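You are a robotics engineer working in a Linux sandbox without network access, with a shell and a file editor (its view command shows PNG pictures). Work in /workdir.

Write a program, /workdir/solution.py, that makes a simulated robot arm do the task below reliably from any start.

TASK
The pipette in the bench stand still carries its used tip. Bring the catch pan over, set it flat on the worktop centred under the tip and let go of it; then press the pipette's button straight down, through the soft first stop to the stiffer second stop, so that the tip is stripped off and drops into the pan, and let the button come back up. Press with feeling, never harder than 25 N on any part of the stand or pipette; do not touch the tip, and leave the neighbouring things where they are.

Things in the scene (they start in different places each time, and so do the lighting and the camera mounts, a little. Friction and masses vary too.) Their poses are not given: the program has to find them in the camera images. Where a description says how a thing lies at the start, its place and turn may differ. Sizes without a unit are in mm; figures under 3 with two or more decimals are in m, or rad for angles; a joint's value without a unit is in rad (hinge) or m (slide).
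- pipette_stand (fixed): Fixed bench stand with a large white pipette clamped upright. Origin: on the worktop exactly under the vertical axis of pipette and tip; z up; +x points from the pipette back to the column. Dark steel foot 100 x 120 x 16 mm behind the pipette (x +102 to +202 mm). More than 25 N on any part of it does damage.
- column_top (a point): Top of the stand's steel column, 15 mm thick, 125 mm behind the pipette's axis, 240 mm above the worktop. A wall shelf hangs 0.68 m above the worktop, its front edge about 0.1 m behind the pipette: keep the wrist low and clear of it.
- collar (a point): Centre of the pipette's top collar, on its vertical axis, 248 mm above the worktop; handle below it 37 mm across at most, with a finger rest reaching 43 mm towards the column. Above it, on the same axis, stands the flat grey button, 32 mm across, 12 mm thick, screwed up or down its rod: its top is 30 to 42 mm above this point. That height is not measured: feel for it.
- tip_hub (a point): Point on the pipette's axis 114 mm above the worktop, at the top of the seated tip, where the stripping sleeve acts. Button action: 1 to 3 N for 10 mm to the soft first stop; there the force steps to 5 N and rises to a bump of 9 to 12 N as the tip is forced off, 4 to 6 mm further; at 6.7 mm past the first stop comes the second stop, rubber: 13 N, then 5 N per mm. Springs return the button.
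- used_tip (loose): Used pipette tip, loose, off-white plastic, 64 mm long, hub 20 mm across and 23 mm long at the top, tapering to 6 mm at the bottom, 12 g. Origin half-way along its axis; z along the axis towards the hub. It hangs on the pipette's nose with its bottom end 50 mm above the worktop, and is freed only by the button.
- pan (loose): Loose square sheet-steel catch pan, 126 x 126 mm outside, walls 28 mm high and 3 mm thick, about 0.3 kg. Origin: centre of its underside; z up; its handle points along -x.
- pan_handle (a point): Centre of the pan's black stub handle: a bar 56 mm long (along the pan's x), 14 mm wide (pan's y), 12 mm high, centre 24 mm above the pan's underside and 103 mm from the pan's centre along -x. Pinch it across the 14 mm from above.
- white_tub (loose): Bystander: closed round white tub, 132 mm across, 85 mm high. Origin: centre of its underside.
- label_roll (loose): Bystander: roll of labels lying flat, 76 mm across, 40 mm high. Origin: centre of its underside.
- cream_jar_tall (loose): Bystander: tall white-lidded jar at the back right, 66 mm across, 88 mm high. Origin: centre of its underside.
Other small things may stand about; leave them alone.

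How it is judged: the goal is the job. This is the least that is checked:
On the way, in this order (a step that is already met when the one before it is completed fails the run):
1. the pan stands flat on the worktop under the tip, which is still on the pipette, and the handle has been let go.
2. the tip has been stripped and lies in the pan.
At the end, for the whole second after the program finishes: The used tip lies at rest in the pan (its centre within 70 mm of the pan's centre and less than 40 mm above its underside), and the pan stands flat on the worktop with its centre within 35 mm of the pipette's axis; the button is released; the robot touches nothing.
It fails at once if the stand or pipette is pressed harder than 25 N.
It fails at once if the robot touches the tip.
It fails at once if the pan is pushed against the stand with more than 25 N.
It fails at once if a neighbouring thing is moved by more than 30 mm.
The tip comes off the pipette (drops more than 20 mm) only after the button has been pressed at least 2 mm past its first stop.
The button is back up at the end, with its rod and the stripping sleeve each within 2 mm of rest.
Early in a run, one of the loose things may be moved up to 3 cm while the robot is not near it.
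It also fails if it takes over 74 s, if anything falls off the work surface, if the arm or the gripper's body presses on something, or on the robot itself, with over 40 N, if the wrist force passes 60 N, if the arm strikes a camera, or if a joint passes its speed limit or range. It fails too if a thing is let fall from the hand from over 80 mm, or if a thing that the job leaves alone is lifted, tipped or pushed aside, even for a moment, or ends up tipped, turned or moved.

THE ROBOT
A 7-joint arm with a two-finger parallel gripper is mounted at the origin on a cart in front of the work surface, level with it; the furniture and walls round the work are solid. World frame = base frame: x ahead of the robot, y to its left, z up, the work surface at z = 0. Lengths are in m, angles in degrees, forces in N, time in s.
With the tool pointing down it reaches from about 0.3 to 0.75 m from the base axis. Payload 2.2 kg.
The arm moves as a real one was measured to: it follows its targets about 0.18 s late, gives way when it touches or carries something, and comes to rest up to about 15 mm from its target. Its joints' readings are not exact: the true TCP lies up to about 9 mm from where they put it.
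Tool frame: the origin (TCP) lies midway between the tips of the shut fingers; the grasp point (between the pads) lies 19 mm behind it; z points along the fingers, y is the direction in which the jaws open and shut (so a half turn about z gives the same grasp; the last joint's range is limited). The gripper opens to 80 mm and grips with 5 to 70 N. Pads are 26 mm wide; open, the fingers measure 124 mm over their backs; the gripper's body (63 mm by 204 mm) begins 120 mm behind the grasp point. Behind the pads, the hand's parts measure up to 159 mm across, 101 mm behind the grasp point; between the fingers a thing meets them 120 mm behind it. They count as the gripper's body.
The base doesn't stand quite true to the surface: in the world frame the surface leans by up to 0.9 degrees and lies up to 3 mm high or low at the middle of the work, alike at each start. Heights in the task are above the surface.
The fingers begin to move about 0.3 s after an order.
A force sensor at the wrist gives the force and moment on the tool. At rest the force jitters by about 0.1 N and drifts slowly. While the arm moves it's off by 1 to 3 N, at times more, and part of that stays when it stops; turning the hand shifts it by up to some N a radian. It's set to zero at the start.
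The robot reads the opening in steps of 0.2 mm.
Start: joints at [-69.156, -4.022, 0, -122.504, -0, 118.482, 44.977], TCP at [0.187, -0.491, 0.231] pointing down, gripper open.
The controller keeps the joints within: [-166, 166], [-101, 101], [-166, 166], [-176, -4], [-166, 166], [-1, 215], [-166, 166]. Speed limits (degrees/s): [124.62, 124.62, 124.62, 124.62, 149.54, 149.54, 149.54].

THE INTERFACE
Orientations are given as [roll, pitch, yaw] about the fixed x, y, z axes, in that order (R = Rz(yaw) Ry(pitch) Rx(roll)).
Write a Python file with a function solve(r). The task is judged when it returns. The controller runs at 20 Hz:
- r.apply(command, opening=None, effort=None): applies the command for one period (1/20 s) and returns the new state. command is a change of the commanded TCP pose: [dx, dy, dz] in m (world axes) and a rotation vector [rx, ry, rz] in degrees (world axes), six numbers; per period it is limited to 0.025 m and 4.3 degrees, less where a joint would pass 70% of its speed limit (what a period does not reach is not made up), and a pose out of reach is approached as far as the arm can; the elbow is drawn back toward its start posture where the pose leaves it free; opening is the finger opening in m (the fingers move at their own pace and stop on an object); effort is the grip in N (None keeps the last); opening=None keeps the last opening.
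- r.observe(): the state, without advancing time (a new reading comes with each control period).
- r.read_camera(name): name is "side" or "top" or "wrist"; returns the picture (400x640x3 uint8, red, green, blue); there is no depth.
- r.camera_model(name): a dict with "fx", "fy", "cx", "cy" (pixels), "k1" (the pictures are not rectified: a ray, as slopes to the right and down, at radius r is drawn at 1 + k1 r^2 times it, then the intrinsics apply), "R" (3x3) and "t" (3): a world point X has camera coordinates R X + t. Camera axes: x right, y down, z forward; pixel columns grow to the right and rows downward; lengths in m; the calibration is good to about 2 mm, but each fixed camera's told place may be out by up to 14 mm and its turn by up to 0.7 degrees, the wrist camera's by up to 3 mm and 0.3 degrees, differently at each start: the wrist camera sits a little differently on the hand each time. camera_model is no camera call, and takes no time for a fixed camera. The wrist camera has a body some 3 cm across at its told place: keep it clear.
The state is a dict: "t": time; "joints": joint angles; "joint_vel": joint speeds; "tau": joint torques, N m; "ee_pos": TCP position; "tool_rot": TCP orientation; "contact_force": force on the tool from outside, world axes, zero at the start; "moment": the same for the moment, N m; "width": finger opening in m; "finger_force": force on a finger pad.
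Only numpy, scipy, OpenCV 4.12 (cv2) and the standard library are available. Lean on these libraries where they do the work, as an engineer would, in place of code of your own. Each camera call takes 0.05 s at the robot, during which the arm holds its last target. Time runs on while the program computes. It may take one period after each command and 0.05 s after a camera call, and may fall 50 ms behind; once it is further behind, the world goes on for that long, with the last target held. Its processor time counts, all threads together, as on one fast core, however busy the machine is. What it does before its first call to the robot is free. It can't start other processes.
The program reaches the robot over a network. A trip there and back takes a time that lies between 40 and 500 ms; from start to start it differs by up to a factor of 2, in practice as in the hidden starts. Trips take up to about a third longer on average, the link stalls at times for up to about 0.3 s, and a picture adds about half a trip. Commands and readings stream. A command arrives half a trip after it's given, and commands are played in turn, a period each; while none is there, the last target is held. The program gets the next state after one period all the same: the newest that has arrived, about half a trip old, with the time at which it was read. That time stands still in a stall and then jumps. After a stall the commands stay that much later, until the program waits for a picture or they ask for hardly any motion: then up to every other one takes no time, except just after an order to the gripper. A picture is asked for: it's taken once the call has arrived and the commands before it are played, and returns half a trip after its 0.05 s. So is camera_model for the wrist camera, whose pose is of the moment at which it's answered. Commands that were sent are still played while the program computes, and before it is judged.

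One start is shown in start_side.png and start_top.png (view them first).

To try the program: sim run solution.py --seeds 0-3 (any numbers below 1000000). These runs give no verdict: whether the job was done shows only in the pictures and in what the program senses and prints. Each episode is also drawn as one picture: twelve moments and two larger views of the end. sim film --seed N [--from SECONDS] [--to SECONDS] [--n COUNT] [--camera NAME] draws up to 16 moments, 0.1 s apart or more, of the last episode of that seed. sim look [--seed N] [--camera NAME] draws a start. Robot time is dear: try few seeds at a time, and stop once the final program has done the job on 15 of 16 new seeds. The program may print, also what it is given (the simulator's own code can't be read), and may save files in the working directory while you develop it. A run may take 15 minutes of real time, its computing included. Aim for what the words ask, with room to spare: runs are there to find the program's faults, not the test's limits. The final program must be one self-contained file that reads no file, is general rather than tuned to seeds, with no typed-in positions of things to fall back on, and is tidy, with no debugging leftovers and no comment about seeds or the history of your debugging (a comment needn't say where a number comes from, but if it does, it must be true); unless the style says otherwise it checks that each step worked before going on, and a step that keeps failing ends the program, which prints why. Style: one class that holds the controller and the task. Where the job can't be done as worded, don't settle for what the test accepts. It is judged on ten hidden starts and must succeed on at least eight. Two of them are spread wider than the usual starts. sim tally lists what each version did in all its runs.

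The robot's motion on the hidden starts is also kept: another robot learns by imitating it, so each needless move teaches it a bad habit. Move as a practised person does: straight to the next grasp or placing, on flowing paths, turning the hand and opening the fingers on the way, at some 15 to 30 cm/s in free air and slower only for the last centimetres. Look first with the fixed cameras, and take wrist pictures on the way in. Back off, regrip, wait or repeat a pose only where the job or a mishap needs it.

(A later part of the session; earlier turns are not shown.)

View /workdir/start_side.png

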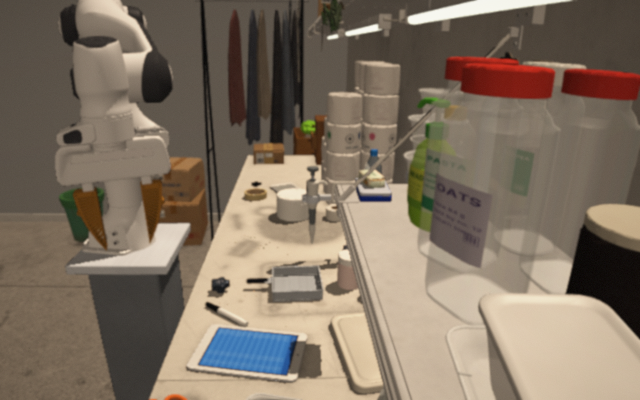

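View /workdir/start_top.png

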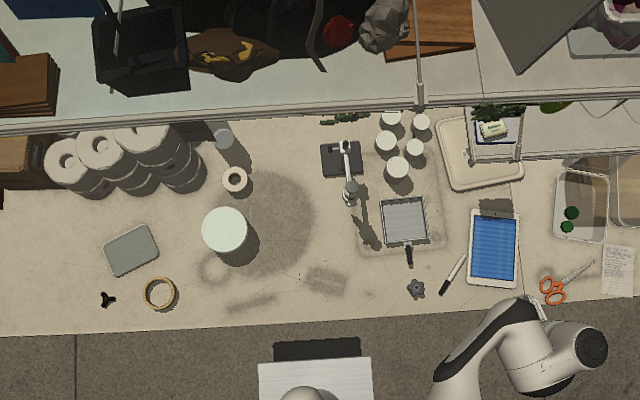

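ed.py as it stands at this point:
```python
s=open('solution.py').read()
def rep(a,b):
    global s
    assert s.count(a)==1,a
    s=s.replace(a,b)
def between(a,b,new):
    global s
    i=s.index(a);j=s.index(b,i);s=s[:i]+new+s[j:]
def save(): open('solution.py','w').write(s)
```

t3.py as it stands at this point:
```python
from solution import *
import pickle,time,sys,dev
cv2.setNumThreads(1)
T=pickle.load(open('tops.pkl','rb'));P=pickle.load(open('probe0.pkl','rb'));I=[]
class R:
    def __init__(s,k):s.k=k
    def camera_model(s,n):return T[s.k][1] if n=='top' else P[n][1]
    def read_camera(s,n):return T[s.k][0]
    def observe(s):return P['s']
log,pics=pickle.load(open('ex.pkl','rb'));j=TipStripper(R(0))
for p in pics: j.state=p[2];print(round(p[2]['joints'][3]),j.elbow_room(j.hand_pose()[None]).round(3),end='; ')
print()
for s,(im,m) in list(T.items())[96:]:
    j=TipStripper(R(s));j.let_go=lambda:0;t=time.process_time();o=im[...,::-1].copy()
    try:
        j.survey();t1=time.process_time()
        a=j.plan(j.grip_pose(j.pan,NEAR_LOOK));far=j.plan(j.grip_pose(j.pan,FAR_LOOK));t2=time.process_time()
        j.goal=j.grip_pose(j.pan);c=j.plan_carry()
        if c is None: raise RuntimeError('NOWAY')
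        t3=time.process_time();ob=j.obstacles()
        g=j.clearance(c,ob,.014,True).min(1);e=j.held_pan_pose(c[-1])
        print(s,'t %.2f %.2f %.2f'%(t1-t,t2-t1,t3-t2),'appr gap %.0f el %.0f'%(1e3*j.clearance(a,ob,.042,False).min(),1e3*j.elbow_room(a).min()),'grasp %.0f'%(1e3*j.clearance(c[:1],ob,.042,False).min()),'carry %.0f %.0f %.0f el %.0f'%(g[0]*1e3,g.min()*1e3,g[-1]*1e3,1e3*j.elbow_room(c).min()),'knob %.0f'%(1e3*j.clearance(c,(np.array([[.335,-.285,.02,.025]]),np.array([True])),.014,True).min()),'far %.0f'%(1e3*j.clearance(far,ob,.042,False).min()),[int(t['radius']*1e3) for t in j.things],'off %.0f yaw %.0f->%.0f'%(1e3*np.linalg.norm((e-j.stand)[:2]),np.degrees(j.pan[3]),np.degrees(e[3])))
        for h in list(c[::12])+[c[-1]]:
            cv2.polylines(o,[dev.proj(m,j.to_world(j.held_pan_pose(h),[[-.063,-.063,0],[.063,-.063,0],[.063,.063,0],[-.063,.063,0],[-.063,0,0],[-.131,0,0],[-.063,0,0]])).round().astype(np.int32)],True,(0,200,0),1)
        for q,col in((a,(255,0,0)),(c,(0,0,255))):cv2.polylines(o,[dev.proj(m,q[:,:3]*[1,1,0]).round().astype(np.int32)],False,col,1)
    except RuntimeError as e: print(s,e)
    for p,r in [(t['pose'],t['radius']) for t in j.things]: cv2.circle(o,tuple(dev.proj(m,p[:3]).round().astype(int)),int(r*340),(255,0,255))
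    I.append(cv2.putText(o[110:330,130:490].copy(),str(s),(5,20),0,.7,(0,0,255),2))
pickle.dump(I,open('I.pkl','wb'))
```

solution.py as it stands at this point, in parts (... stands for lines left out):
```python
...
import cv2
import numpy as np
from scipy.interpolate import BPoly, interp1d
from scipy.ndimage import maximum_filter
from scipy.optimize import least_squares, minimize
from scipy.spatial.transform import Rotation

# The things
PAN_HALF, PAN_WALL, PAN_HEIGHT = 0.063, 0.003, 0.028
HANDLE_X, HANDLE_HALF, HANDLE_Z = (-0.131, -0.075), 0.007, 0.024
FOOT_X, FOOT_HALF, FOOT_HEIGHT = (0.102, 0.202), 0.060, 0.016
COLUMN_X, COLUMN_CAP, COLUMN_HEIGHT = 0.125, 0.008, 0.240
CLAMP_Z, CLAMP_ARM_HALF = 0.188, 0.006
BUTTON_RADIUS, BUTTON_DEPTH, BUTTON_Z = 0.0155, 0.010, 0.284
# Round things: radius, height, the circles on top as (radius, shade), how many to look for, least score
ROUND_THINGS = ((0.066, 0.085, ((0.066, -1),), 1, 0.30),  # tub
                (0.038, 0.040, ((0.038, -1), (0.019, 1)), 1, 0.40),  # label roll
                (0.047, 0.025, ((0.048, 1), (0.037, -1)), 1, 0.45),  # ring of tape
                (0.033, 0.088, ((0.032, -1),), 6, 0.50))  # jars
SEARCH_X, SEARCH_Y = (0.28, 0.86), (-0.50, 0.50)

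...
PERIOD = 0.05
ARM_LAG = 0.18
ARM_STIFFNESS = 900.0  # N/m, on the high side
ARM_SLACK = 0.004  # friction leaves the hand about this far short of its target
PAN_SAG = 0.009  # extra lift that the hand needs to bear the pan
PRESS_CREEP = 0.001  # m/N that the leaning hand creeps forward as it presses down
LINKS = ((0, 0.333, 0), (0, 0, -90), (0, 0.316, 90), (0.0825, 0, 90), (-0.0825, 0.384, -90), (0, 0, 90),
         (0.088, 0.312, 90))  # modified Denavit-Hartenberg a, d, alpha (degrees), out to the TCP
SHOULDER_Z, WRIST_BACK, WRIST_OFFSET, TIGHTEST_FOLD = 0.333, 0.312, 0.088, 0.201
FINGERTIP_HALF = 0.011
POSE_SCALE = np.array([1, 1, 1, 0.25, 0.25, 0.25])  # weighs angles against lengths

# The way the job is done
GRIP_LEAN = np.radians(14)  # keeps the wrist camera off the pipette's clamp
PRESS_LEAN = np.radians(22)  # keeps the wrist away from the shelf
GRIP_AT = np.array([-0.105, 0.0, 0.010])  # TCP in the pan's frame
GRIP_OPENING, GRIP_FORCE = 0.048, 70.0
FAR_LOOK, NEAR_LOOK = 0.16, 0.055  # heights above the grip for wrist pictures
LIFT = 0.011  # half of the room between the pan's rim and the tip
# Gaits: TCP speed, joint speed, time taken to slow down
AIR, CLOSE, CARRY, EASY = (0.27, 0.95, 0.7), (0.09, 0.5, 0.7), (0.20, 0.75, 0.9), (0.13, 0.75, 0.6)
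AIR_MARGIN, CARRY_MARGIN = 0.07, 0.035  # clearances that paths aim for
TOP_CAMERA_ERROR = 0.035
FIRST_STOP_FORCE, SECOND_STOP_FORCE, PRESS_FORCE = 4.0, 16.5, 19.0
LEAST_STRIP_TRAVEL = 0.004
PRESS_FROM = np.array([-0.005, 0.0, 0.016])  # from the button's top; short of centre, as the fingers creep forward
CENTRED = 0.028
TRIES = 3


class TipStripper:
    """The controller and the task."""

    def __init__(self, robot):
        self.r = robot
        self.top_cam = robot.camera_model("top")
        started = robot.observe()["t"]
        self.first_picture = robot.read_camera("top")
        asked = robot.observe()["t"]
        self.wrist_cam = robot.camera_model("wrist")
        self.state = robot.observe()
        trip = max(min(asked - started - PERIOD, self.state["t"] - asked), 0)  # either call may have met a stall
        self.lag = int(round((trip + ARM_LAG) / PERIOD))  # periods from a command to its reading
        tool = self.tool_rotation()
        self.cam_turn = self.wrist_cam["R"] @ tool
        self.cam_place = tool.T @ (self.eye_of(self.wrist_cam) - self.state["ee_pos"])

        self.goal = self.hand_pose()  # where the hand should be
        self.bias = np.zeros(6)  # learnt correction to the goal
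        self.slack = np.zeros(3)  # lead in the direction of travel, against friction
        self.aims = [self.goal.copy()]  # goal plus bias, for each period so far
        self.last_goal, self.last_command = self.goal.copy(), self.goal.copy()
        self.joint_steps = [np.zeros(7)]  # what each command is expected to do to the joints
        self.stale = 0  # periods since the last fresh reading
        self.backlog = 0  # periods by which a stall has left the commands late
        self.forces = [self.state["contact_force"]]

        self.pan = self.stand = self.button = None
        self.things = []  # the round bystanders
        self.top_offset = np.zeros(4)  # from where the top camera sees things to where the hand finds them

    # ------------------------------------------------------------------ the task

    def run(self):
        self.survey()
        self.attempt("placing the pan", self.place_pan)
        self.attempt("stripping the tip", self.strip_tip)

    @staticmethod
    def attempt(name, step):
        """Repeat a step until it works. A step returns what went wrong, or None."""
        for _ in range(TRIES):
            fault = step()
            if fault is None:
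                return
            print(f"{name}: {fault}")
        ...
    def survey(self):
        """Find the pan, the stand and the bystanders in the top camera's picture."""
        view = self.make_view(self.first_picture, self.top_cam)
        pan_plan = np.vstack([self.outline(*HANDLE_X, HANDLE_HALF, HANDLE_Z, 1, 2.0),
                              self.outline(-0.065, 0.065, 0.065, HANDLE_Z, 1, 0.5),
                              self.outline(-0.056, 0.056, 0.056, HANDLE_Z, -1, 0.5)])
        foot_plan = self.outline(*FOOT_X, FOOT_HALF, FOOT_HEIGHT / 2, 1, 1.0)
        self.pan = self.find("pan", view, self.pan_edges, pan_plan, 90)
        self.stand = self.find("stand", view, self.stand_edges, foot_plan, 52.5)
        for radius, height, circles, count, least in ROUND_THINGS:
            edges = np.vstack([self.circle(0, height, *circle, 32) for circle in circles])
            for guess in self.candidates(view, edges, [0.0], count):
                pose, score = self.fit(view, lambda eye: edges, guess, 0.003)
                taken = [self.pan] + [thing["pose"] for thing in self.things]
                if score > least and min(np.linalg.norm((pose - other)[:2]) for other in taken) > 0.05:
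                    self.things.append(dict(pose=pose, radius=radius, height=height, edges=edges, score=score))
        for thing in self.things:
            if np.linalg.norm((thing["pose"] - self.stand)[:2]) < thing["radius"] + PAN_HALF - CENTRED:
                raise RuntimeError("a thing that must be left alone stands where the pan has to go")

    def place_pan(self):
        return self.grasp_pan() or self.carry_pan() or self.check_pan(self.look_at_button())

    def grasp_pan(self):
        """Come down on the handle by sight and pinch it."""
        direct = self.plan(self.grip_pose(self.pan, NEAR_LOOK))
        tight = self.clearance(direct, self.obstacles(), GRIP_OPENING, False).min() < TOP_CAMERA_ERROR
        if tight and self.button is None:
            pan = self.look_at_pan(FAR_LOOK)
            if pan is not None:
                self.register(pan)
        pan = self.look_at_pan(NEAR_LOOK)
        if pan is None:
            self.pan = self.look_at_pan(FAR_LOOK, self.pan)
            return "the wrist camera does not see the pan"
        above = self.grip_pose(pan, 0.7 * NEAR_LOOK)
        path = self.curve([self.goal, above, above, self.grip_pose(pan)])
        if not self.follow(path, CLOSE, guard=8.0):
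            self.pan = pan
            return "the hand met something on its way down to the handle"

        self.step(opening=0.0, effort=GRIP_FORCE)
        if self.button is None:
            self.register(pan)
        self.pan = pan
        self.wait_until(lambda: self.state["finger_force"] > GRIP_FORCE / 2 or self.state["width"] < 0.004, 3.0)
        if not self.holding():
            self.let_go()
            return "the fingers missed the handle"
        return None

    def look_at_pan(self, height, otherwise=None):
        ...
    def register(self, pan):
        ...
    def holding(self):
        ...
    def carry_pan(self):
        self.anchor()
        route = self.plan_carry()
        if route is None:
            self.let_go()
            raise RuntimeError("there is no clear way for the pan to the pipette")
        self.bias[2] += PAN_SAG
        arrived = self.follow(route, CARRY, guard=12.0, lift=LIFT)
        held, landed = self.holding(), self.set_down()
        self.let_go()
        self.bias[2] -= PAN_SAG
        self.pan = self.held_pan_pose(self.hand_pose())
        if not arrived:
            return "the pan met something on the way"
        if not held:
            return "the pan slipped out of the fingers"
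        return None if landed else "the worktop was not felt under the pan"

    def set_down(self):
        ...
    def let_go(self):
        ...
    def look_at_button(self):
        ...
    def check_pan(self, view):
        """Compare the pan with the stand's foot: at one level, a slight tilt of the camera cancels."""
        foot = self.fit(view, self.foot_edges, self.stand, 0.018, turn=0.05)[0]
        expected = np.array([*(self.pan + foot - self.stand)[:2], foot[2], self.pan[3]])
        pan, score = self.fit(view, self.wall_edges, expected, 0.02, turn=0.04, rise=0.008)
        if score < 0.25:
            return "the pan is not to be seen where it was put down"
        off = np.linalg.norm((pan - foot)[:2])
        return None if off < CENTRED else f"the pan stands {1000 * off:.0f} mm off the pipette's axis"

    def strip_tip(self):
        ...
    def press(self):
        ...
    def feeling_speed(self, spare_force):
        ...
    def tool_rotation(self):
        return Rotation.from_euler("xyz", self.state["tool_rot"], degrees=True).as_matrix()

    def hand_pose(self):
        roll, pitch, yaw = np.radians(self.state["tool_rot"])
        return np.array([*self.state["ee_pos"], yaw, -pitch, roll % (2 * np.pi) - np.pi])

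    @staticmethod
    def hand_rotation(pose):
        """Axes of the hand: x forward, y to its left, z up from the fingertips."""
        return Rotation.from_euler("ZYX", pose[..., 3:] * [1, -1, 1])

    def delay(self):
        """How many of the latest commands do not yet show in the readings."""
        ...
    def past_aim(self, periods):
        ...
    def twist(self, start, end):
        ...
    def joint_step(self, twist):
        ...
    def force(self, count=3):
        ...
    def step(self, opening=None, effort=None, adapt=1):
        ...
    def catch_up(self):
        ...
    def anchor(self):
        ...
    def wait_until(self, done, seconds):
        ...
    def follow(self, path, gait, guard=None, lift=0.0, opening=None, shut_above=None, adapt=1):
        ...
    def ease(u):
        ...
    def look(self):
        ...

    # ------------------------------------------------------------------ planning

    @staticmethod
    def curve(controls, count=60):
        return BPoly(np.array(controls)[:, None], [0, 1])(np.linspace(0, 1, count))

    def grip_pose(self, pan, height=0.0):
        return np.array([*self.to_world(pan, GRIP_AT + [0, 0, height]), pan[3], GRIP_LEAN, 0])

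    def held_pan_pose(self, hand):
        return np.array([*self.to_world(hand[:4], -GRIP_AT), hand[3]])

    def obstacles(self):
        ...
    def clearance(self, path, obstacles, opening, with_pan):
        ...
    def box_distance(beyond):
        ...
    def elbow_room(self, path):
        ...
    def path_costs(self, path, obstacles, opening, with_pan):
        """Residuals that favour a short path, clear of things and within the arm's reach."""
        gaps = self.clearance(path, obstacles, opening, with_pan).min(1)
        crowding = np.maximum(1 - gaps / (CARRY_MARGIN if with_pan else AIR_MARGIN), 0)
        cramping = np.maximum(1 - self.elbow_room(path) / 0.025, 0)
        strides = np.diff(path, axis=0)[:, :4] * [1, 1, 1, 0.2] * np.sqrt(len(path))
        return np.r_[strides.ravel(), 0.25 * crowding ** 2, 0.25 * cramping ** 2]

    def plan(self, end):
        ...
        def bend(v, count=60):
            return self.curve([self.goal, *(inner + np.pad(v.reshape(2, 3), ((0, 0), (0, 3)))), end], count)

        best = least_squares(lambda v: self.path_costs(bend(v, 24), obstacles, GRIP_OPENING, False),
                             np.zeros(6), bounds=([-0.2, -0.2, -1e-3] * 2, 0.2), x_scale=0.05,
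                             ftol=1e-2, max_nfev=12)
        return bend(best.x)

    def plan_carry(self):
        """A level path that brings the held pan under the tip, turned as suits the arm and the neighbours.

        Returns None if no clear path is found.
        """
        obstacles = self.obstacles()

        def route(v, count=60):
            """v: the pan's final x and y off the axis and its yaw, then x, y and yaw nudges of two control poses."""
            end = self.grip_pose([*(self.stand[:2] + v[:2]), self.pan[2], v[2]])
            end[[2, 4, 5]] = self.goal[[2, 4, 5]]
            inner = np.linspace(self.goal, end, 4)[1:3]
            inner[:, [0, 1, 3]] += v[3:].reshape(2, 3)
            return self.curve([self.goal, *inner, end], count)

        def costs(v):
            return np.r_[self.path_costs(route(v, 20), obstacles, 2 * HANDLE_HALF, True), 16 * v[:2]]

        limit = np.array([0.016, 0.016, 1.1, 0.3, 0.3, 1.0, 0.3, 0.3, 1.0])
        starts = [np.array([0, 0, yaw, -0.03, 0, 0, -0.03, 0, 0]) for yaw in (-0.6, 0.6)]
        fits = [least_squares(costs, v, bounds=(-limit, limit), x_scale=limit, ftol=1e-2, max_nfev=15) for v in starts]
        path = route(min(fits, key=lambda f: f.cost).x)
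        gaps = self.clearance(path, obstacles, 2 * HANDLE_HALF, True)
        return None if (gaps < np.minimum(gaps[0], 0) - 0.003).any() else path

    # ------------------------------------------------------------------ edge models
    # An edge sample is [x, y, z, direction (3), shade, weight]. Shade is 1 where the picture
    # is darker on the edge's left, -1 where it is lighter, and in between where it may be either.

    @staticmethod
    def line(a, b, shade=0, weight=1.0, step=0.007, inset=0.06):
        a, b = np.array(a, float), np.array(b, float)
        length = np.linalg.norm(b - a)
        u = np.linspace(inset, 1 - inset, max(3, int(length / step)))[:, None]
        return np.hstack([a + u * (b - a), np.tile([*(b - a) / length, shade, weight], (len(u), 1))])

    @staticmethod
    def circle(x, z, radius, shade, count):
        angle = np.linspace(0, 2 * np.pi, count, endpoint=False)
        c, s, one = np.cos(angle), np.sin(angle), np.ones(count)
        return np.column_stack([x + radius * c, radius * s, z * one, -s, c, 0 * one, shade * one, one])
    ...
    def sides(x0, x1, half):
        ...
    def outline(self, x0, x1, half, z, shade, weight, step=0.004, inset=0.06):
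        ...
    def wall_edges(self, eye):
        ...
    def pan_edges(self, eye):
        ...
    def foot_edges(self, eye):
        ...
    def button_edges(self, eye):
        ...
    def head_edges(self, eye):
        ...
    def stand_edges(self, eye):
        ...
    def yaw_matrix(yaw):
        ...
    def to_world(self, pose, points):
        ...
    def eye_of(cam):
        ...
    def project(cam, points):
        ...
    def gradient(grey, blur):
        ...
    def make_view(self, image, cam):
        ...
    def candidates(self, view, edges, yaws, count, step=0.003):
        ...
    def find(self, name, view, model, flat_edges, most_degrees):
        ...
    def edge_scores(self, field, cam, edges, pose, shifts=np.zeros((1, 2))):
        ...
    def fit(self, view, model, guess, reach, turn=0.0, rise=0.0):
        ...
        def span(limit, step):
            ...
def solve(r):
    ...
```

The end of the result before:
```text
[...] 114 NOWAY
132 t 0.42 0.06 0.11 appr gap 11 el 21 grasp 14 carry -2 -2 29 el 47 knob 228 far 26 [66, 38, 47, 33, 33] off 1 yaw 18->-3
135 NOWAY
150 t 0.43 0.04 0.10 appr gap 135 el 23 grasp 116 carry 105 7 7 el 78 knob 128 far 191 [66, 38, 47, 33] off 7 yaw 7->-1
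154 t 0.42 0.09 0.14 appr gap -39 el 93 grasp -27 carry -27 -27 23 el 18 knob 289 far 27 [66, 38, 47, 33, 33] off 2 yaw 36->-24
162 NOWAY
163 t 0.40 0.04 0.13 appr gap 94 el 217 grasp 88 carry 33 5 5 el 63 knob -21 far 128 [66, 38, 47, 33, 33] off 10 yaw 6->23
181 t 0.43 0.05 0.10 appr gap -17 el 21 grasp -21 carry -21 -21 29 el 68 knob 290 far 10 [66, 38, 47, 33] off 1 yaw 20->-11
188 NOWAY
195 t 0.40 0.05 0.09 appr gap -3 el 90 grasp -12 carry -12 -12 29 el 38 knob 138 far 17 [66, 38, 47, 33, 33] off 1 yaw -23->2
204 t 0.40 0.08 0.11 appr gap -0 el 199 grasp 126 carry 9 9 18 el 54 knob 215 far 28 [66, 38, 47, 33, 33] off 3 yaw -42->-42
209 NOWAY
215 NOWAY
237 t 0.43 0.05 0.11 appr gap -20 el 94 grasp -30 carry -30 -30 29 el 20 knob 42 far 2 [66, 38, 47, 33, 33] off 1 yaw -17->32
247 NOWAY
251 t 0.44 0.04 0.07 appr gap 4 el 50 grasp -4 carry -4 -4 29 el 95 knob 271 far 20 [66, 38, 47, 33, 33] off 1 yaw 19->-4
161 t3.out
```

```bash
cd /workdir; python3 -c "
import pickle,cv2,numpy as np
I=pickle.load(open('I.pkl','rb'));K=[101,112,114,135,162,188,209,215,247,154,181,195,237,251,132,204]
J=[cv2.resize(I[k-96],None,fx=1.35,fy=1.35,interpolation=cv2.INTER_CUBIC) for k in K]
cv2.imwrite('m.png',np.vstack([np.hstack(J[k:k+4]) for k in range(0,16,4)]))"
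```

View /workdir/m.png

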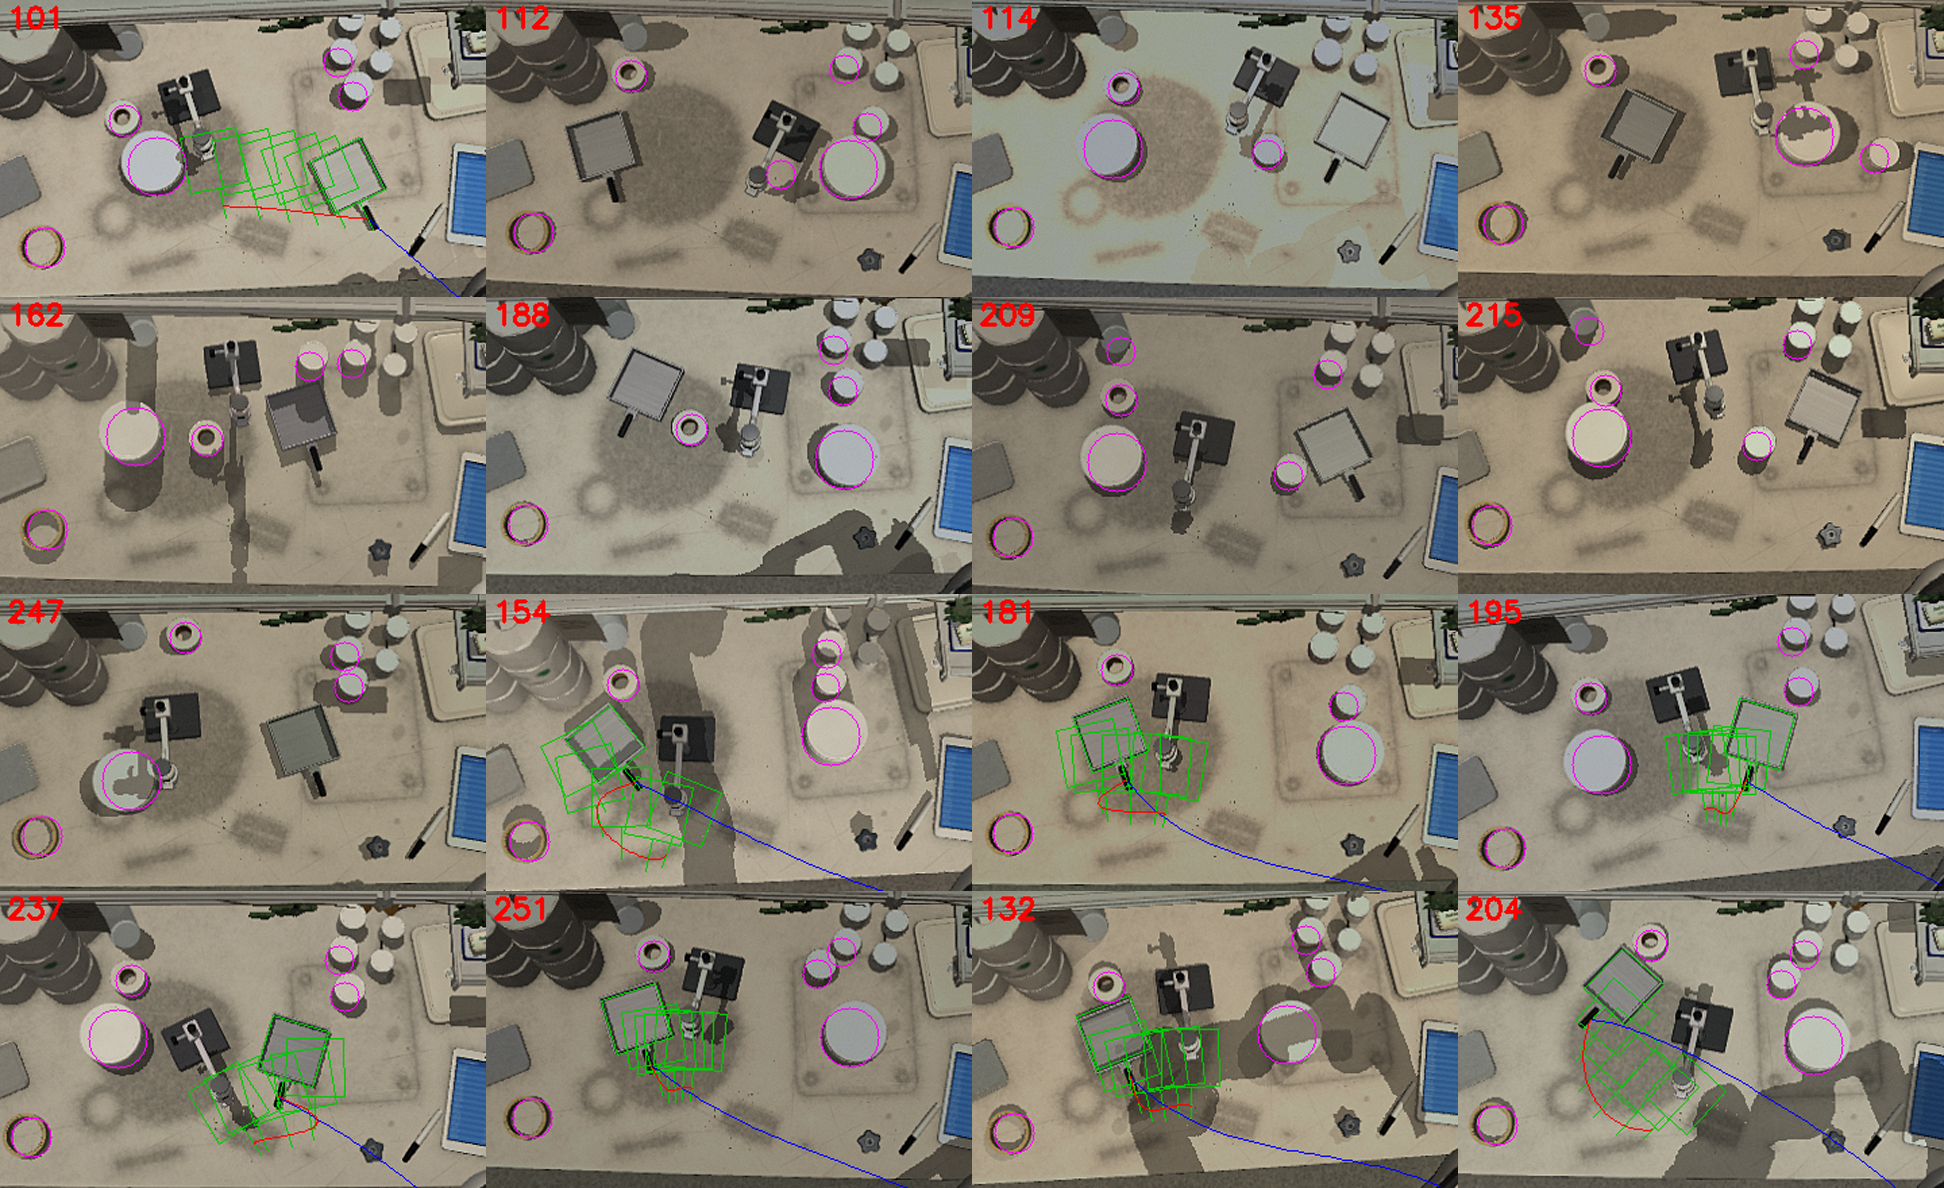

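```bash
cd /workdir; cat > t11.py <<'E'
import solution as S,pickle,numpy as np,cv2,os
from solution import *
np.set_printoptions(precision=0,suppress=True,linewidth=200)
cv2.setNumThreads(1)
T=pickle.load(open('tops.pkl','rb'));P=pickle.load(open('probe0.pkl','rb'))
class R:
    def __init__(s,k):s.k=k
    def camera_model(s,n):return T[s.k][1] if n=='top' else P[n][1]
    def read_camera(s,n):return T[s.k][0]
    def observe(s):return P['s']
if __name__=='__main__':
  for s in (154,181,195,237,251,2,41,132):
    j=TipStripper(R(s));j.survey();ob=j.obstacles();print(s,j.pan[:2]*1e3,j.stand[:2]*1e3,((j.stand-j.pan)[:3]@j.yaw_matrix(j.pan[3]))*1e3)
    for l in (-10,0,8,14,22,30,38):
        S.GRIP_LEAN=np.radians(l);j.goal=j.grip_pose(j.pan);g=j.clearance(np.array([j.goal,j.grip_pose(j.pan,.055),j.grip_pose(j.pan,.11)]),ob,.048,False).min(1)*1e3
        c=j.plan_carry();print('  ',l,g,None if c is None else (j.clearance(c,ob,.014,True).min(1)[[0,15,30,45,59]]*1e3,j.elbow_room(c).min().round(3),np.degrees(c[-1,3]).round()))
    S.GRIP_LEAN=np.radians(14)
  for s in T:
    j=TipStripper(R(s))
    try:j.survey()
    except RuntimeError as e:print(s,e)
    v=j.make_view(*T[s]);tab=np.median(v['grey'][180:300,200:440])
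    for t in j.things:
        if t['radius']==.033 and t['score']<.62 and t['pose'][0]<.72:
            px=j.project(v['cam'],j.to_world(t['pose'],j.circle(0,.088,.022,0,24)[:,:3])).astype(np.float32)
            print(s,t['pose'][:2]*1e3,'%.2f'%t['score'],'%.2f'%(np.percentile(cv2.remap(v['grey'],px[None],None,1),75)-tab))
E
OPENBLAS_NUM_THREADS=1 python3 t11.py
```

```text
154 [573. 254.] [425.  87.] [-219.  -47.    0.]
   -10 [-17.   3.  21.] None
   0 [-17.   2.  21.] (array([-17.,  35.,  36.,  36.,   4.]), np.float64(0.084), np.float64(-34.0))
   8 [-14.   3.  21.] (array([-14.,  48.,  40.,  35.,  14.]), np.float64(0.02), np.float64(-16.0))
   14 [-27. -12.  13.] (array([-27.,  48.,  53.,  40.,  23.]), np.float64(0.018), np.float64(-24.0))
   22 [-32. -27.  -7.] (array([-32.,  55.,  44.,  40.,  16.]), np.float64(0.065), np.float64(-41.0))
   30 [-37. -35. -34.] (array([-37.,  36.,  42.,  37.,  17.]), np.float64(0.041), np.float64(-32.0))
   38 [-51. -49. -46.] None
181 [583. 216.] [510.  78.] [-115. -105.    0.]
   -10 [-15. -15. -13.] None
   0 [-20. -17. -17.] (array([-20.,  59.,  44.,  37.,   4.]), np.float64(0.158), np.float64(-33.0))
   8 [-21. -17. -17.] (array([-21.,  60.,  41.,  37.,  15.]), np.float64(0.112), np.float64(-24.0))
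   14 [-21. -17. -17.] (array([-21.,  60.,  33.,  31.,  29.]), np.float64(0.068), np.float64(-11.0))
   22 [-10.  -7.  -6.] (array([-10.,  29.,  40.,  30.,  33.]), np.float64(0.028), np.float64(-2.0))
   30 [13.  8. 12.] (array([13., 30., 30., 34., 36.]), np.float64(0.02), np.float64(-7.0))
   38 [31. 18. 17.] (array([31., 32., 30., 35., 35.]), np.float64(0.021), np.float64(-8.0))
195 [ 556. -146.] [513.  -6.] [-94. 113.   0.]
   -10 [-12.  -9.  -9.] None
   0 [-16.  -9.  -9.] (array([-16.,  36.,  44.,  29.,   6.]), np.float64(0.072), np.float64(-31.0))
   8 [-16.  -9.  -9.] (array([-16.,  49.,  61.,  29.,  15.]), np.float64(0.053), np.float64(-9.0))
   14 [-12.  -3.  -1.] (array([-12.,  41.,  40.,  30.,  29.]), np.float64(0.038), np.float64(2.0))
   22 [11. 13. 15.] (array([11., 31., 31., 29., 28.]), np.float64(0.019), np.float64(1.0))
   30 [33. 25. 22.] (array([19., 32., 29., 33., 31.]), np.float64(0.019), np.float64(16.0))
   38 [46. 37. 24.] (array([19., 33., 29., 34., 31.]), np.float64(0.019), np.float64(17.0))
237 [ 550. -139.] [441.   3.] [-147.  102.    0.]
   -10 [12. 14. 15.] None
   0 [-10. -10. -10.] (array([-10.,  46.,  40.,  20.,   6.]), np.float64(0.013), np.float64(-7.0))
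   8 [-20. -20. -20.] (array([-20.,  66.,  76.,  35.,  14.]), np.float64(0.02), np.float64(27.0))
   14 [-30. -20. -20.] (array([-30.,  65.,  59.,  31.,  29.]), np.float64(0.02), np.float64(32.0))
   22 [-30. -20. -20.] (array([-30.,  43.,  51.,  31.,  29.]), np.float64(0.017), np.float64(36.0))
   30 [-16. -18. -19.] (array([-16.,  38.,  32.,  30.,  29.]), np.float64(0.019), np.float64(36.0))
   38 [ 1. -4. -1.] (array([ 1., 51., 26., 35., 31.]), np.float64(0.02), np.float64(33.0))
251 [594. 206.] [549.  74.] [ -85. -110.    0.]
   -10 [-19. -12. -12.] None
   0 [-19. -12. -12.] (array([-19.,  57.,  64.,  46.,   4.]), np.float64(0.207), np.float64(-41.0))
   8 [-19.  -9.  -7.] (array([-19.,  61.,  63.,  43.,  14.]), np.float64(0.102), np.float64(-10.0))
   14 [-4.  4.  5.] (array([-4., 35., 40., 31., 29.]), np.float64(0.095), np.float64(-4.0))
   22 [19. 19. 20.] (array([19., 30., 32., 31., 26.]), np.float64(0.063), np.float64(-2.0))
   30 [40. 32. 22.] (array([25., 31., 31., 32., 27.]), np.float64(0.042), np.float64(-2.0))
   38 [48. 39. 25.] (array([25., 31., 31., 32., 27.]), np.float64(0.035), np.float64(-2.0))
2 [ 636. -195.] [497. -23.] [-176.  134.    0.]
   -10 [26. 33. 41.] None
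   0 [22. 24. 28.] (array([22., 42., 35., 34.,  4.]), np.float64(0.138), np.float64(51.0))
   8 [14. 14. 16.] (array([14., 40., 21., 44., 14.]), np.float64(0.065), np.float64(17.0))
   14 [12. 12. 12.] (array([12., 37., 22., 42., 25.]), np.float64(0.033), np.float64(7.0))
   22 [12. 12. 12.] (array([12., 45., 22., 39., 20.]), np.float64(0.02), np.float64(16.0))
   30 [12. 12. 12.] (array([12., 44., 25., 40., 18.]), np.float64(0.019), np.float64(21.0))
   38 [12. 12. 12.] (array([12., 43., 25., 40., 19.]), np.float64(0.02), np.float64(19.0))
41 [641. 151.] [584.  -6.] [ -97. -136.    0.]
   -10 [14. 14. 14.] None
   0 [14. 14. 14.] (array([14., 28., 42., 40.,  6.]), np.float64(0.19), np.float64(-32.0))
   8 [14. 14. 14.] (array([14., 32., 34., 38., 15.]), np.float64(0.145), np.float64(-14.0))
   14 [14. 15. 16.] (array([14., 28., 34., 36., 29.]), np.float64(0.116), np.float64(-3.0))
   22 [21. 24. 25.] (array([21., 29., 32., 40., 31.]), np.float64(0.081), np.float64(-1.0))
   30 [37. 31. 40.] (array([30., 29., 31., 40., 31.]), np.float64(0.058), np.float64(-1.0))
   38 [55. 42. 52.] (array([30., 29., 31., 40., 31.]), np.float64(0.048), np.float64(-1.0))
132 [575. 197.] [508.  31.] [-115. -137.    0.]
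   -10 [15. 15. 16.] None
   0 [14. 15. 15.] (array([-2., 29., 53., 39.,  6.]), np.float64(0.129), np.float64(-35.0))
   8 [14. 15. 15.] (array([-2., 30., 40., 36., 15.]), np.float64(0.082), np.float64(-16.0))
   14 [14. 15. 15.] (array([-2., 29., 33., 32., 29.]), np.float64(0.047), np.float64(-3.0))
   22 [14. 17. 18.] (array([-2., 27., 33., 33., 31.]), np.float64(0.018), np.float64(-4.0))
   30 [25. 21. 27.] (array([-2., 27., 36., 32., 23.]), np.float64(0.018), np.float64(-15.0))
   38 [42. 28. 41.] (array([-2., 26., 38., 33., 23.]), np.float64(0.019), np.float64(-15.0))
4 [ 669. -231.] 0.61 0.17
8 a thing that must be left alone stands where the pan has to go
20 [367. 413.] 0.55 -0.47
51 [ 645. -268.] 0.62 0.20
62 [ 680. -249.] 0.53 0.13
62 [ 303. -384.] 0.55 0.05
82 [ 556. -339.] 0.60 0.08
83 [ 597. -248.] 0.62 0.15
93 [ 645. -273.] 0.58 0.13
95 [ 628. -242.] 0.54 0.07
98 [ 631. -295.] 0.60 0.16
112 [ 514. -108.] 0.53 0.15
116 [ 654. -261.] 0.62 0.18
120 [ 632. -273.] 0.57 0.14
133 [ 669. -232.] 0.62 0.28
160 [ 675. -254.] 0.58 0.09
196 [ 704. -163.] 0.60 0.14
200 [ 625. -272.] 0.61 0.17
201 [ 657. -256.] 0.55 0.11
206 [ 675. -271.] 0.60 0.30
207 [ 624. -278.] 0.58 0.29
223 [ 669. -254.] 0.56 0.29
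229 [ 643. -307.] 0.61 0.31
238 [ 297. -361.] 0.55 0.08
243 [ 584. -106.] 0.62 0.13
255 [ 649. -277.] 0.55 0.23
```

```bash
cd /workdir; cp solution.py v_before_hop.py; python3 - <<'E'
from ed import *
rep('''GRIP_LEAN = np.radians(14)  # keeps the wrist camera off the pipette's clamp
''','''GRIP_LEANS = np.radians([14, 22, 30, 38])  # even the least keeps the wrist camera off the pipette's clamp
''')
rep('''GRIP_AT = np.array([-0.105, 0.0, 0.010])  # TCP in the pan's frame''','''GRIP_AT = np.array([-0.105, 0.0, 0.0])  # the point under the TCP, in the pan's frame
FINGERTIP_ROOM = 0.0075  # between the gripping fingertips and the worktop''')
rep('''CLAMP_Z, CLAMP_ARM_HALF = 0.188, 0.006
''','''CLAMP_Z, CLAMP_ARM_HALF = 0.188, 0.006
TIP_RADIUS, TIP_Z = 0.010, 0.050
''')
rep('''CENTRED = 0.028
''','''MOST_PLANNED_OFFSET, PLACING_ERROR, MOST_OFFSET = 0.020, 0.022, 0.032  # of the pan from the pipette's axis
''')
rep('''        self.things = []  # the round''','''        self.lean = GRIP_LEANS[0]
        self.planned_offset = 0.0  # how far a neighbour keeps the pan off the pipette's axis
        self.things = []  # the round''')
between('                if score > least and min(','    def place_pan','''                if score < least or min(np.linalg.norm((pose - other)[:2]) for other in taken) < 0.05:
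                    continue
                room = np.linalg.norm((pose - self.stand)[:2]) - radius - PAN_HALF
                if room < 0 and count > 1 and score < 0.6:
                    continue  # the stand and its shadow can enclose a patch that looks faintly like a lid
                if room < -MOST_OFFSET:
                    raise RuntimeError("a thing that must be left alone stands where the pan has to go")
                self.things.append(dict(pose=pose, radius=radius, height=height, edges=edges, score=score))

''')
rep('''        direct = self.plan(self.grip_pose(self.pan, NEAR_LOOK))
''','''        self.choose_lean()
        direct = self.plan(self.grip_pose(self.pan, NEAR_LOOK))
''')
rep('''                self.register(pan)
        pan = self.look_at_pan(NEAR_LOOK)''','''                self.register(pan)
                self.choose_lean()
        pan = self.look_at_pan(NEAR_LOOK)''')
rep('''        self.bias[2] += PAN_SAG
''','''        self.planned_offset = np.linalg.norm((self.held_pan_pose(route[-1]) - self.stand)[:2])
        self.bias[2] += PAN_SAG
''')
rep('''        return None if off < CENTRED else f"the pan stands {1000 * off:.0f} mm off the pipette's axis"''','''        if off > min(self.planned_offset + PLACING_ERROR, MOST_OFFSET):
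            return f"the pan stands {1000 * off:.0f} mm off the pipette's axis"
        return None''')
between('    def grip_pose','    @staticmethod\n    def box_distance','''    def grip_height(self):
        return FINGERTIP_ROOM + FINGERTIP_HALF * np.sin(self.lean)

    def grip_pose(self, pan, height=0.0):
        spot = self.to_world(pan, GRIP_AT + [0, 0, self.grip_height() + height])
        return np.array([*spot, pan[3], self.lean, 0])

    def held_pan_pose(self, hand):
        return np.array([*self.to_world(hand[:4], -GRIP_AT - [0, 0, self.grip_height()]), hand[3]])

    def choose_lean(self):
        """Lean the hand further back only where that takes the gripper's body clear of the pipette."""
        obstacles, merits = self.obstacles(), []
        for lean in GRIP_LEANS:
            self.lean = lean
            descent = np.array([self.grip_pose(self.pan, height) for height in (0, NEAR_LOOK)])
            gap = min(self.clearance(descent, obstacles, GRIP_OPENING, False).min(), 0.02)
            merits.append(gap + min(self.elbow_room(descent).min() - 0.02, 0) - 0.02 * lean)
        self.lean = GRIP_LEANS[np.argmax(merits)]

    def obstacles(self):
        """What the hand must avoid, as balls [x, y, z, radius], and the pan, as posts [x, y, bottom, top, radius]."""
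        foot = self.outline(*FOOT_X, FOOT_HALF, 0, 0, 0, 0.012, 0)[:, :2]
        balls = [[0, 0, z, 0.020] for z in np.arange(0.13, 0.29, 0.025)] + [[0, 0, 0.08, 0.012]]
        balls += [[x, 0, CLAMP_Z - 0.006, 0.016] for x in (-0.02, 0.035, 0.065, 0.095, COLUMN_X)]
        balls += [[0.03, 0, 0.24, 0.014], [COLUMN_X, 0, COLUMN_HEIGHT, 0.01], [COLUMN_X, 0.04, CLAMP_Z, 0.014]]
        balls = np.array(balls + [[x, y, FOOT_HEIGHT, 0.002] for x, y in foot])
        posts = np.array([[0, 0, TIP_Z, BUTTON_Z, TIP_RADIUS], [COLUMN_X, 0, 0, COLUMN_HEIGHT, COLUMN_CAP]]
                         + [[x, y, 0, FOOT_HEIGHT, 0.002] for x, y in foot])
        balls[:, :3] = self.to_world(self.stand, balls[:, :3])
        posts[:, :2] = self.to_world(self.stand, posts[:, :3])[:, :2]
        for thing in self.things:
            (x, y, z, _), radius, height = thing["pose"], thing["radius"], thing["height"]
            balls = np.vstack([balls, [x, y, z + height - radius / 2, radius]])
            posts = np.vstack([posts, [x, y, 0, height, radius]])
        return balls, posts

    def clearance(self, path, obstacles, opening, with_pan):
        """The gap to each obstacle at each pose of a path. A path with the pan starts on the worktop."""
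        balls, posts = obstacles
        half = opening / 2
        boxes = np.array([[0, 0, 0.025, 0.013, half + 0.022, 0.025],  # fingertips: centre, half sizes
                          [0, 0, 0.095, 0.020, half + 0.040, 0.045],  # fingers
                          [0, 0, 0.177, 0.032, 0.102, 0.038],  # body
                          [0, 0, 0.300, 0.050, 0.050, 0.085],  # wrist
                          [*self.cam_place * [1, -1, -1], 0.016, 0.016, 0.016]])
        local = (balls[:, :3] - path[:, None, :3]) @ self.hand_rotation(path).as_matrix()
        gaps = self.box_distance(np.abs(local[:, :, None] - boxes[:, :3]) - boxes[:, 3:]).min(2) - balls[:, 3]
        if not with_pan:
            return gaps
        level = (posts[:, :3] - path[:, None, :3]) @ Rotation.from_euler("z", path[:, 3]).as_matrix() + GRIP_AT
        parts = np.array([[0, 0, PAN_HALF, PAN_HALF], [np.mean(HANDLE_X), 0, np.ptp(HANDLE_X) / 2, HANDLE_HALF]])
        beside = self.box_distance(np.abs(level[:, :, None, :2] - parts[:, :2]) - parts[:, 2:]).min(2) - posts[:, 4]
        underside = path[:, 2:3] - path[0, 2] + LIFT
        over = underside - posts[:, 3]
        under = (posts[:, 2] - underside - PAN_HEIGHT) * CARRY_MARGIN / LIFT  # passing the tip at LIFT is clear
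        return np.hstack([gaps, np.maximum(beside, np.maximum(np.where(over > 0, over, 3 * over), under))])

''')
rep('''        return np.r_[strides.ravel(), 0.25 * crowding ** 2, 0.25 * cramping ** 2]''','''        return np.r_[strides.ravel(), 0.25 * crowding ** 2, 30 * np.maximum(0.008 - gaps, 0), 0.25 * cramping ** 2]''')
between('    def plan_carry','    # ------------------------------------------------------------------ edge models','''    def plan_carry(self):
        """A path that brings the held pan under the tip: level if possible, else over what is in the way.

        Returns None if no clear path is found.
        """
        obstacles = self.obstacles()
        level = [(yaw, [[-0.03, 0, 0, 0]] * 2) for yaw in (-0.6, 0.6)]
        hops = [(yaw, [[0, 0, 0.2, 0], [-0.06, 0, 0.2, 0], [-0.1, side, 0.1, 0], [-0.1, side, 0, 0]])
                for yaw, side in ((-0.6, 0.15), (0.6, -0.15), (-0.6, -0.05), (0.6, 0.05))]
        for starts, rise in ((level, 1e-5), (hops, 0.3)):
            fits = [self.shape_carry(obstacles, yaw, np.array(nudges, float), rise) for yaw, nudges in starts]
            path = min(fits, key=lambda f: f[0])[1]
            gaps = self.clearance(path, obstacles, 2 * HANDLE_HALF, True)
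            if (gaps > np.minimum(gaps[0], 0.004) - 0.003).all():
                return path
        return None

    def shape_carry(self, obstacles, yaw, nudges, rise):
        """Optimise the pan's final place and yaw, and the [x, y, z, yaw] nudges of the path's control poses."""
        def route(v, count):
            end = self.grip_pose([*(self.stand[:2] + v[:2]), self.pan[2], v[2]])
            end[[2, 4, 5]] = self.goal[[2, 4, 5]]
            controls = np.linspace(self.goal, end, len(nudges) + 2)
            controls[1:-1, :4] += v[3:].reshape(-1, 4)
            return self.curve(controls, count)

        def costs(v):
            return np.r_[self.path_costs(route(v, 10 * len(nudges)), obstacles, 2 * HANDLE_HALF, True), 16 * v[:2]]

        most = np.r_[MOST_PLANNED_OFFSET, MOST_PLANNED_OFFSET, 1.1, [0.3, 0.3, rise, 1.0] * len(nudges)]
        least = -most * np.r_[1, 1, 1, [1, 1, 0, 1] * len(nudges)]
        best = least_squares(costs, np.r_[0, 0, yaw, nudges.ravel()], bounds=(least, most), x_scale=most,
                             ftol=1e-2, max_nfev=18)
        return best.cost, route(best.x, 80)

''')
save()
t=open('t3.py').read()
t=t.replace("j.survey();","j.survey();j.choose_lean();").replace("[96:]","[:]").replace("'knob %.0f'%(1e3*j.clearance(c,(np.array([[.335,-.285,.02,.025]]),np.array([True])),.014,True).min())","'hop %.0f lean %.0f'%(1e3*np.ptp(c[:,2]),np.degrees(j.lean))").replace("c[::12]","c[::10]")
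open('t3.py','w').write(t)
E
awk 'length>120' solution.py; OPENBLAS_NUM_THREADS=1 python3 t3.py > t3.out; awk 'NR>1 && ($2!="t" || $12<12 || $15<3&&$15<$14 || $16<10 || $18<10 || $20>1 || $22>14)' t3.out; awk 'NR>1{s+=$5;n++}END{print s/n}' t3.out
python3 -c "
import pickle,cv2,numpy as np
I=pickle.load(open('I.pkl','rb'));K=[101,112,114,135,162,188,209,215,247,154,181,237]
J=[cv2.resize(I[k],None,fx=1.35,fy=1.35,interpolation=cv2.INTER_CUBIC) for k in K]
cv2.imwrite('m.png',np.vstack([np.hstack(J[k:k+4]) for k in range(0,12,4)]))"
```

View /workdir/m.png

```text
8 a thing that must be left alone stands where the pan has to go
16 t 0.40 0.04 0.16 appr gap 50 el 19 grasp 119 carry 87 7 7 el 11 hop 0 lean 14 far 62 [66, 38, 47, 33, 33] off 14 yaw 12->-31
41 t 0.42 0.04 0.15 appr gap 25 el 62 grasp 20 carry 20 20 30 el 81 hop 0 lean 22 far 36 [66, 38, 47, 33, 33] off 1 yaw 16->-2
65 t 0.42 0.04 0.18 appr gap 83 el 150 grasp 83 carry 51 8 8 el 99 hop 0 lean 14 far 88 [66, 38, 47, 33, 33] off 7 yaw -6->13
101 t 0.39 0.04 0.31 appr gap 223 el 161 grasp 225 carry 67 3 3 el 76 hop 0 lean 14 far 242 [66, 38, 47, 33, 33] off 18 yaw 22->5
114 t 0.45 0.04 1.48 appr gap 55 el 193 grasp 47 carry 48 2 2 el 18 hop 121 lean 14 far 99 [66, 38, 47, 33] off 21 yaw -29->-26
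132 t 0.41 0.04 0.13 appr gap 23 el 17 grasp 24 carry -2 -2 23 el 18 hop 0 lean 30 far 36 [66, 38, 47, 33, 33] off 1 yaw 18->-15
135 NOWAY
150 t 0.42 0.04 0.13 appr gap 135 el 23 grasp 116 carry 105 8 8 el 77 hop 0 lean 14 far 192 [66, 38, 47, 33] off 7 yaw 7->1
154 t 0.41 0.13 0.25 appr gap -12 el 95 grasp -27 carry -27 -27 15 el 107 hop 0 lean 14 far 28 [66, 38, 47, 33, 33] off 6 yaw 36->-55
161 t 0.40 0.04 0.12 appr gap 32 el 18 grasp 32 carry 32 26 35 el 23 hop 0 lean 22 far 39 [66, 38, 47, 33, 33, 33] off 1 yaw 2->-16
162 NOWAY
163 t 0.42 0.04 0.19 appr gap 94 el 217 grasp 88 carry 33 6 6 el 71 hop 0 lean 14 far 128 [66, 38, 47, 33, 33] off 11 yaw 6->27
181 t 0.43 0.06 0.17 appr gap 20 el 13 grasp 31 carry 31 24 34 el 21 hop 0 lean 38 far 24 [66, 38, 47, 33] off 1 yaw 20->-9
183 t 0.41 0.04 0.15 appr gap 232 el 161 grasp 233 carry 84 9 9 el 117 hop 0 lean 14 far 236 [66, 38, 47, 33, 33] off 5 yaw 0->17
195 t 0.39 0.04 0.13 appr gap 26 el 26 grasp 31 carry 19 19 31 el 19 hop 0 lean 30 far 35 [66, 38, 47, 33, 33] off 1 yaw -23->17
209 t 0.41 0.04 1.48 appr gap 74 el 222 grasp 66 carry 22 14 23 el 92 hop 128 lean 14 far 114 [66, 38, 47, 33, 33, 33] off 3 yaw 27->63
215 t 0.38 0.04 1.64 appr gap 19 el 201 grasp 3 carry 17 10 14 el 19 hop 139 lean 14 far 79 [66, 38, 47, 33, 33, 33] off 4 yaw -27->-24
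237 t 0.46 0.06 0.13 appr gap -1 el 13 grasp 2 carry 2 2 31 el 20 hop 0 lean 38 far 10 [66, 38, 47, 33, 33] off 1 yaw -17->33
247 NOWAY
251 t 0.40 0.03 0.13 appr gap 20 el 30 grasp 18 carry 18 18 26 el 63 hop 0 lean 22 far 29 [66, 38, 47, 33, 33] off 1 yaw 19->-2
0.155273
```

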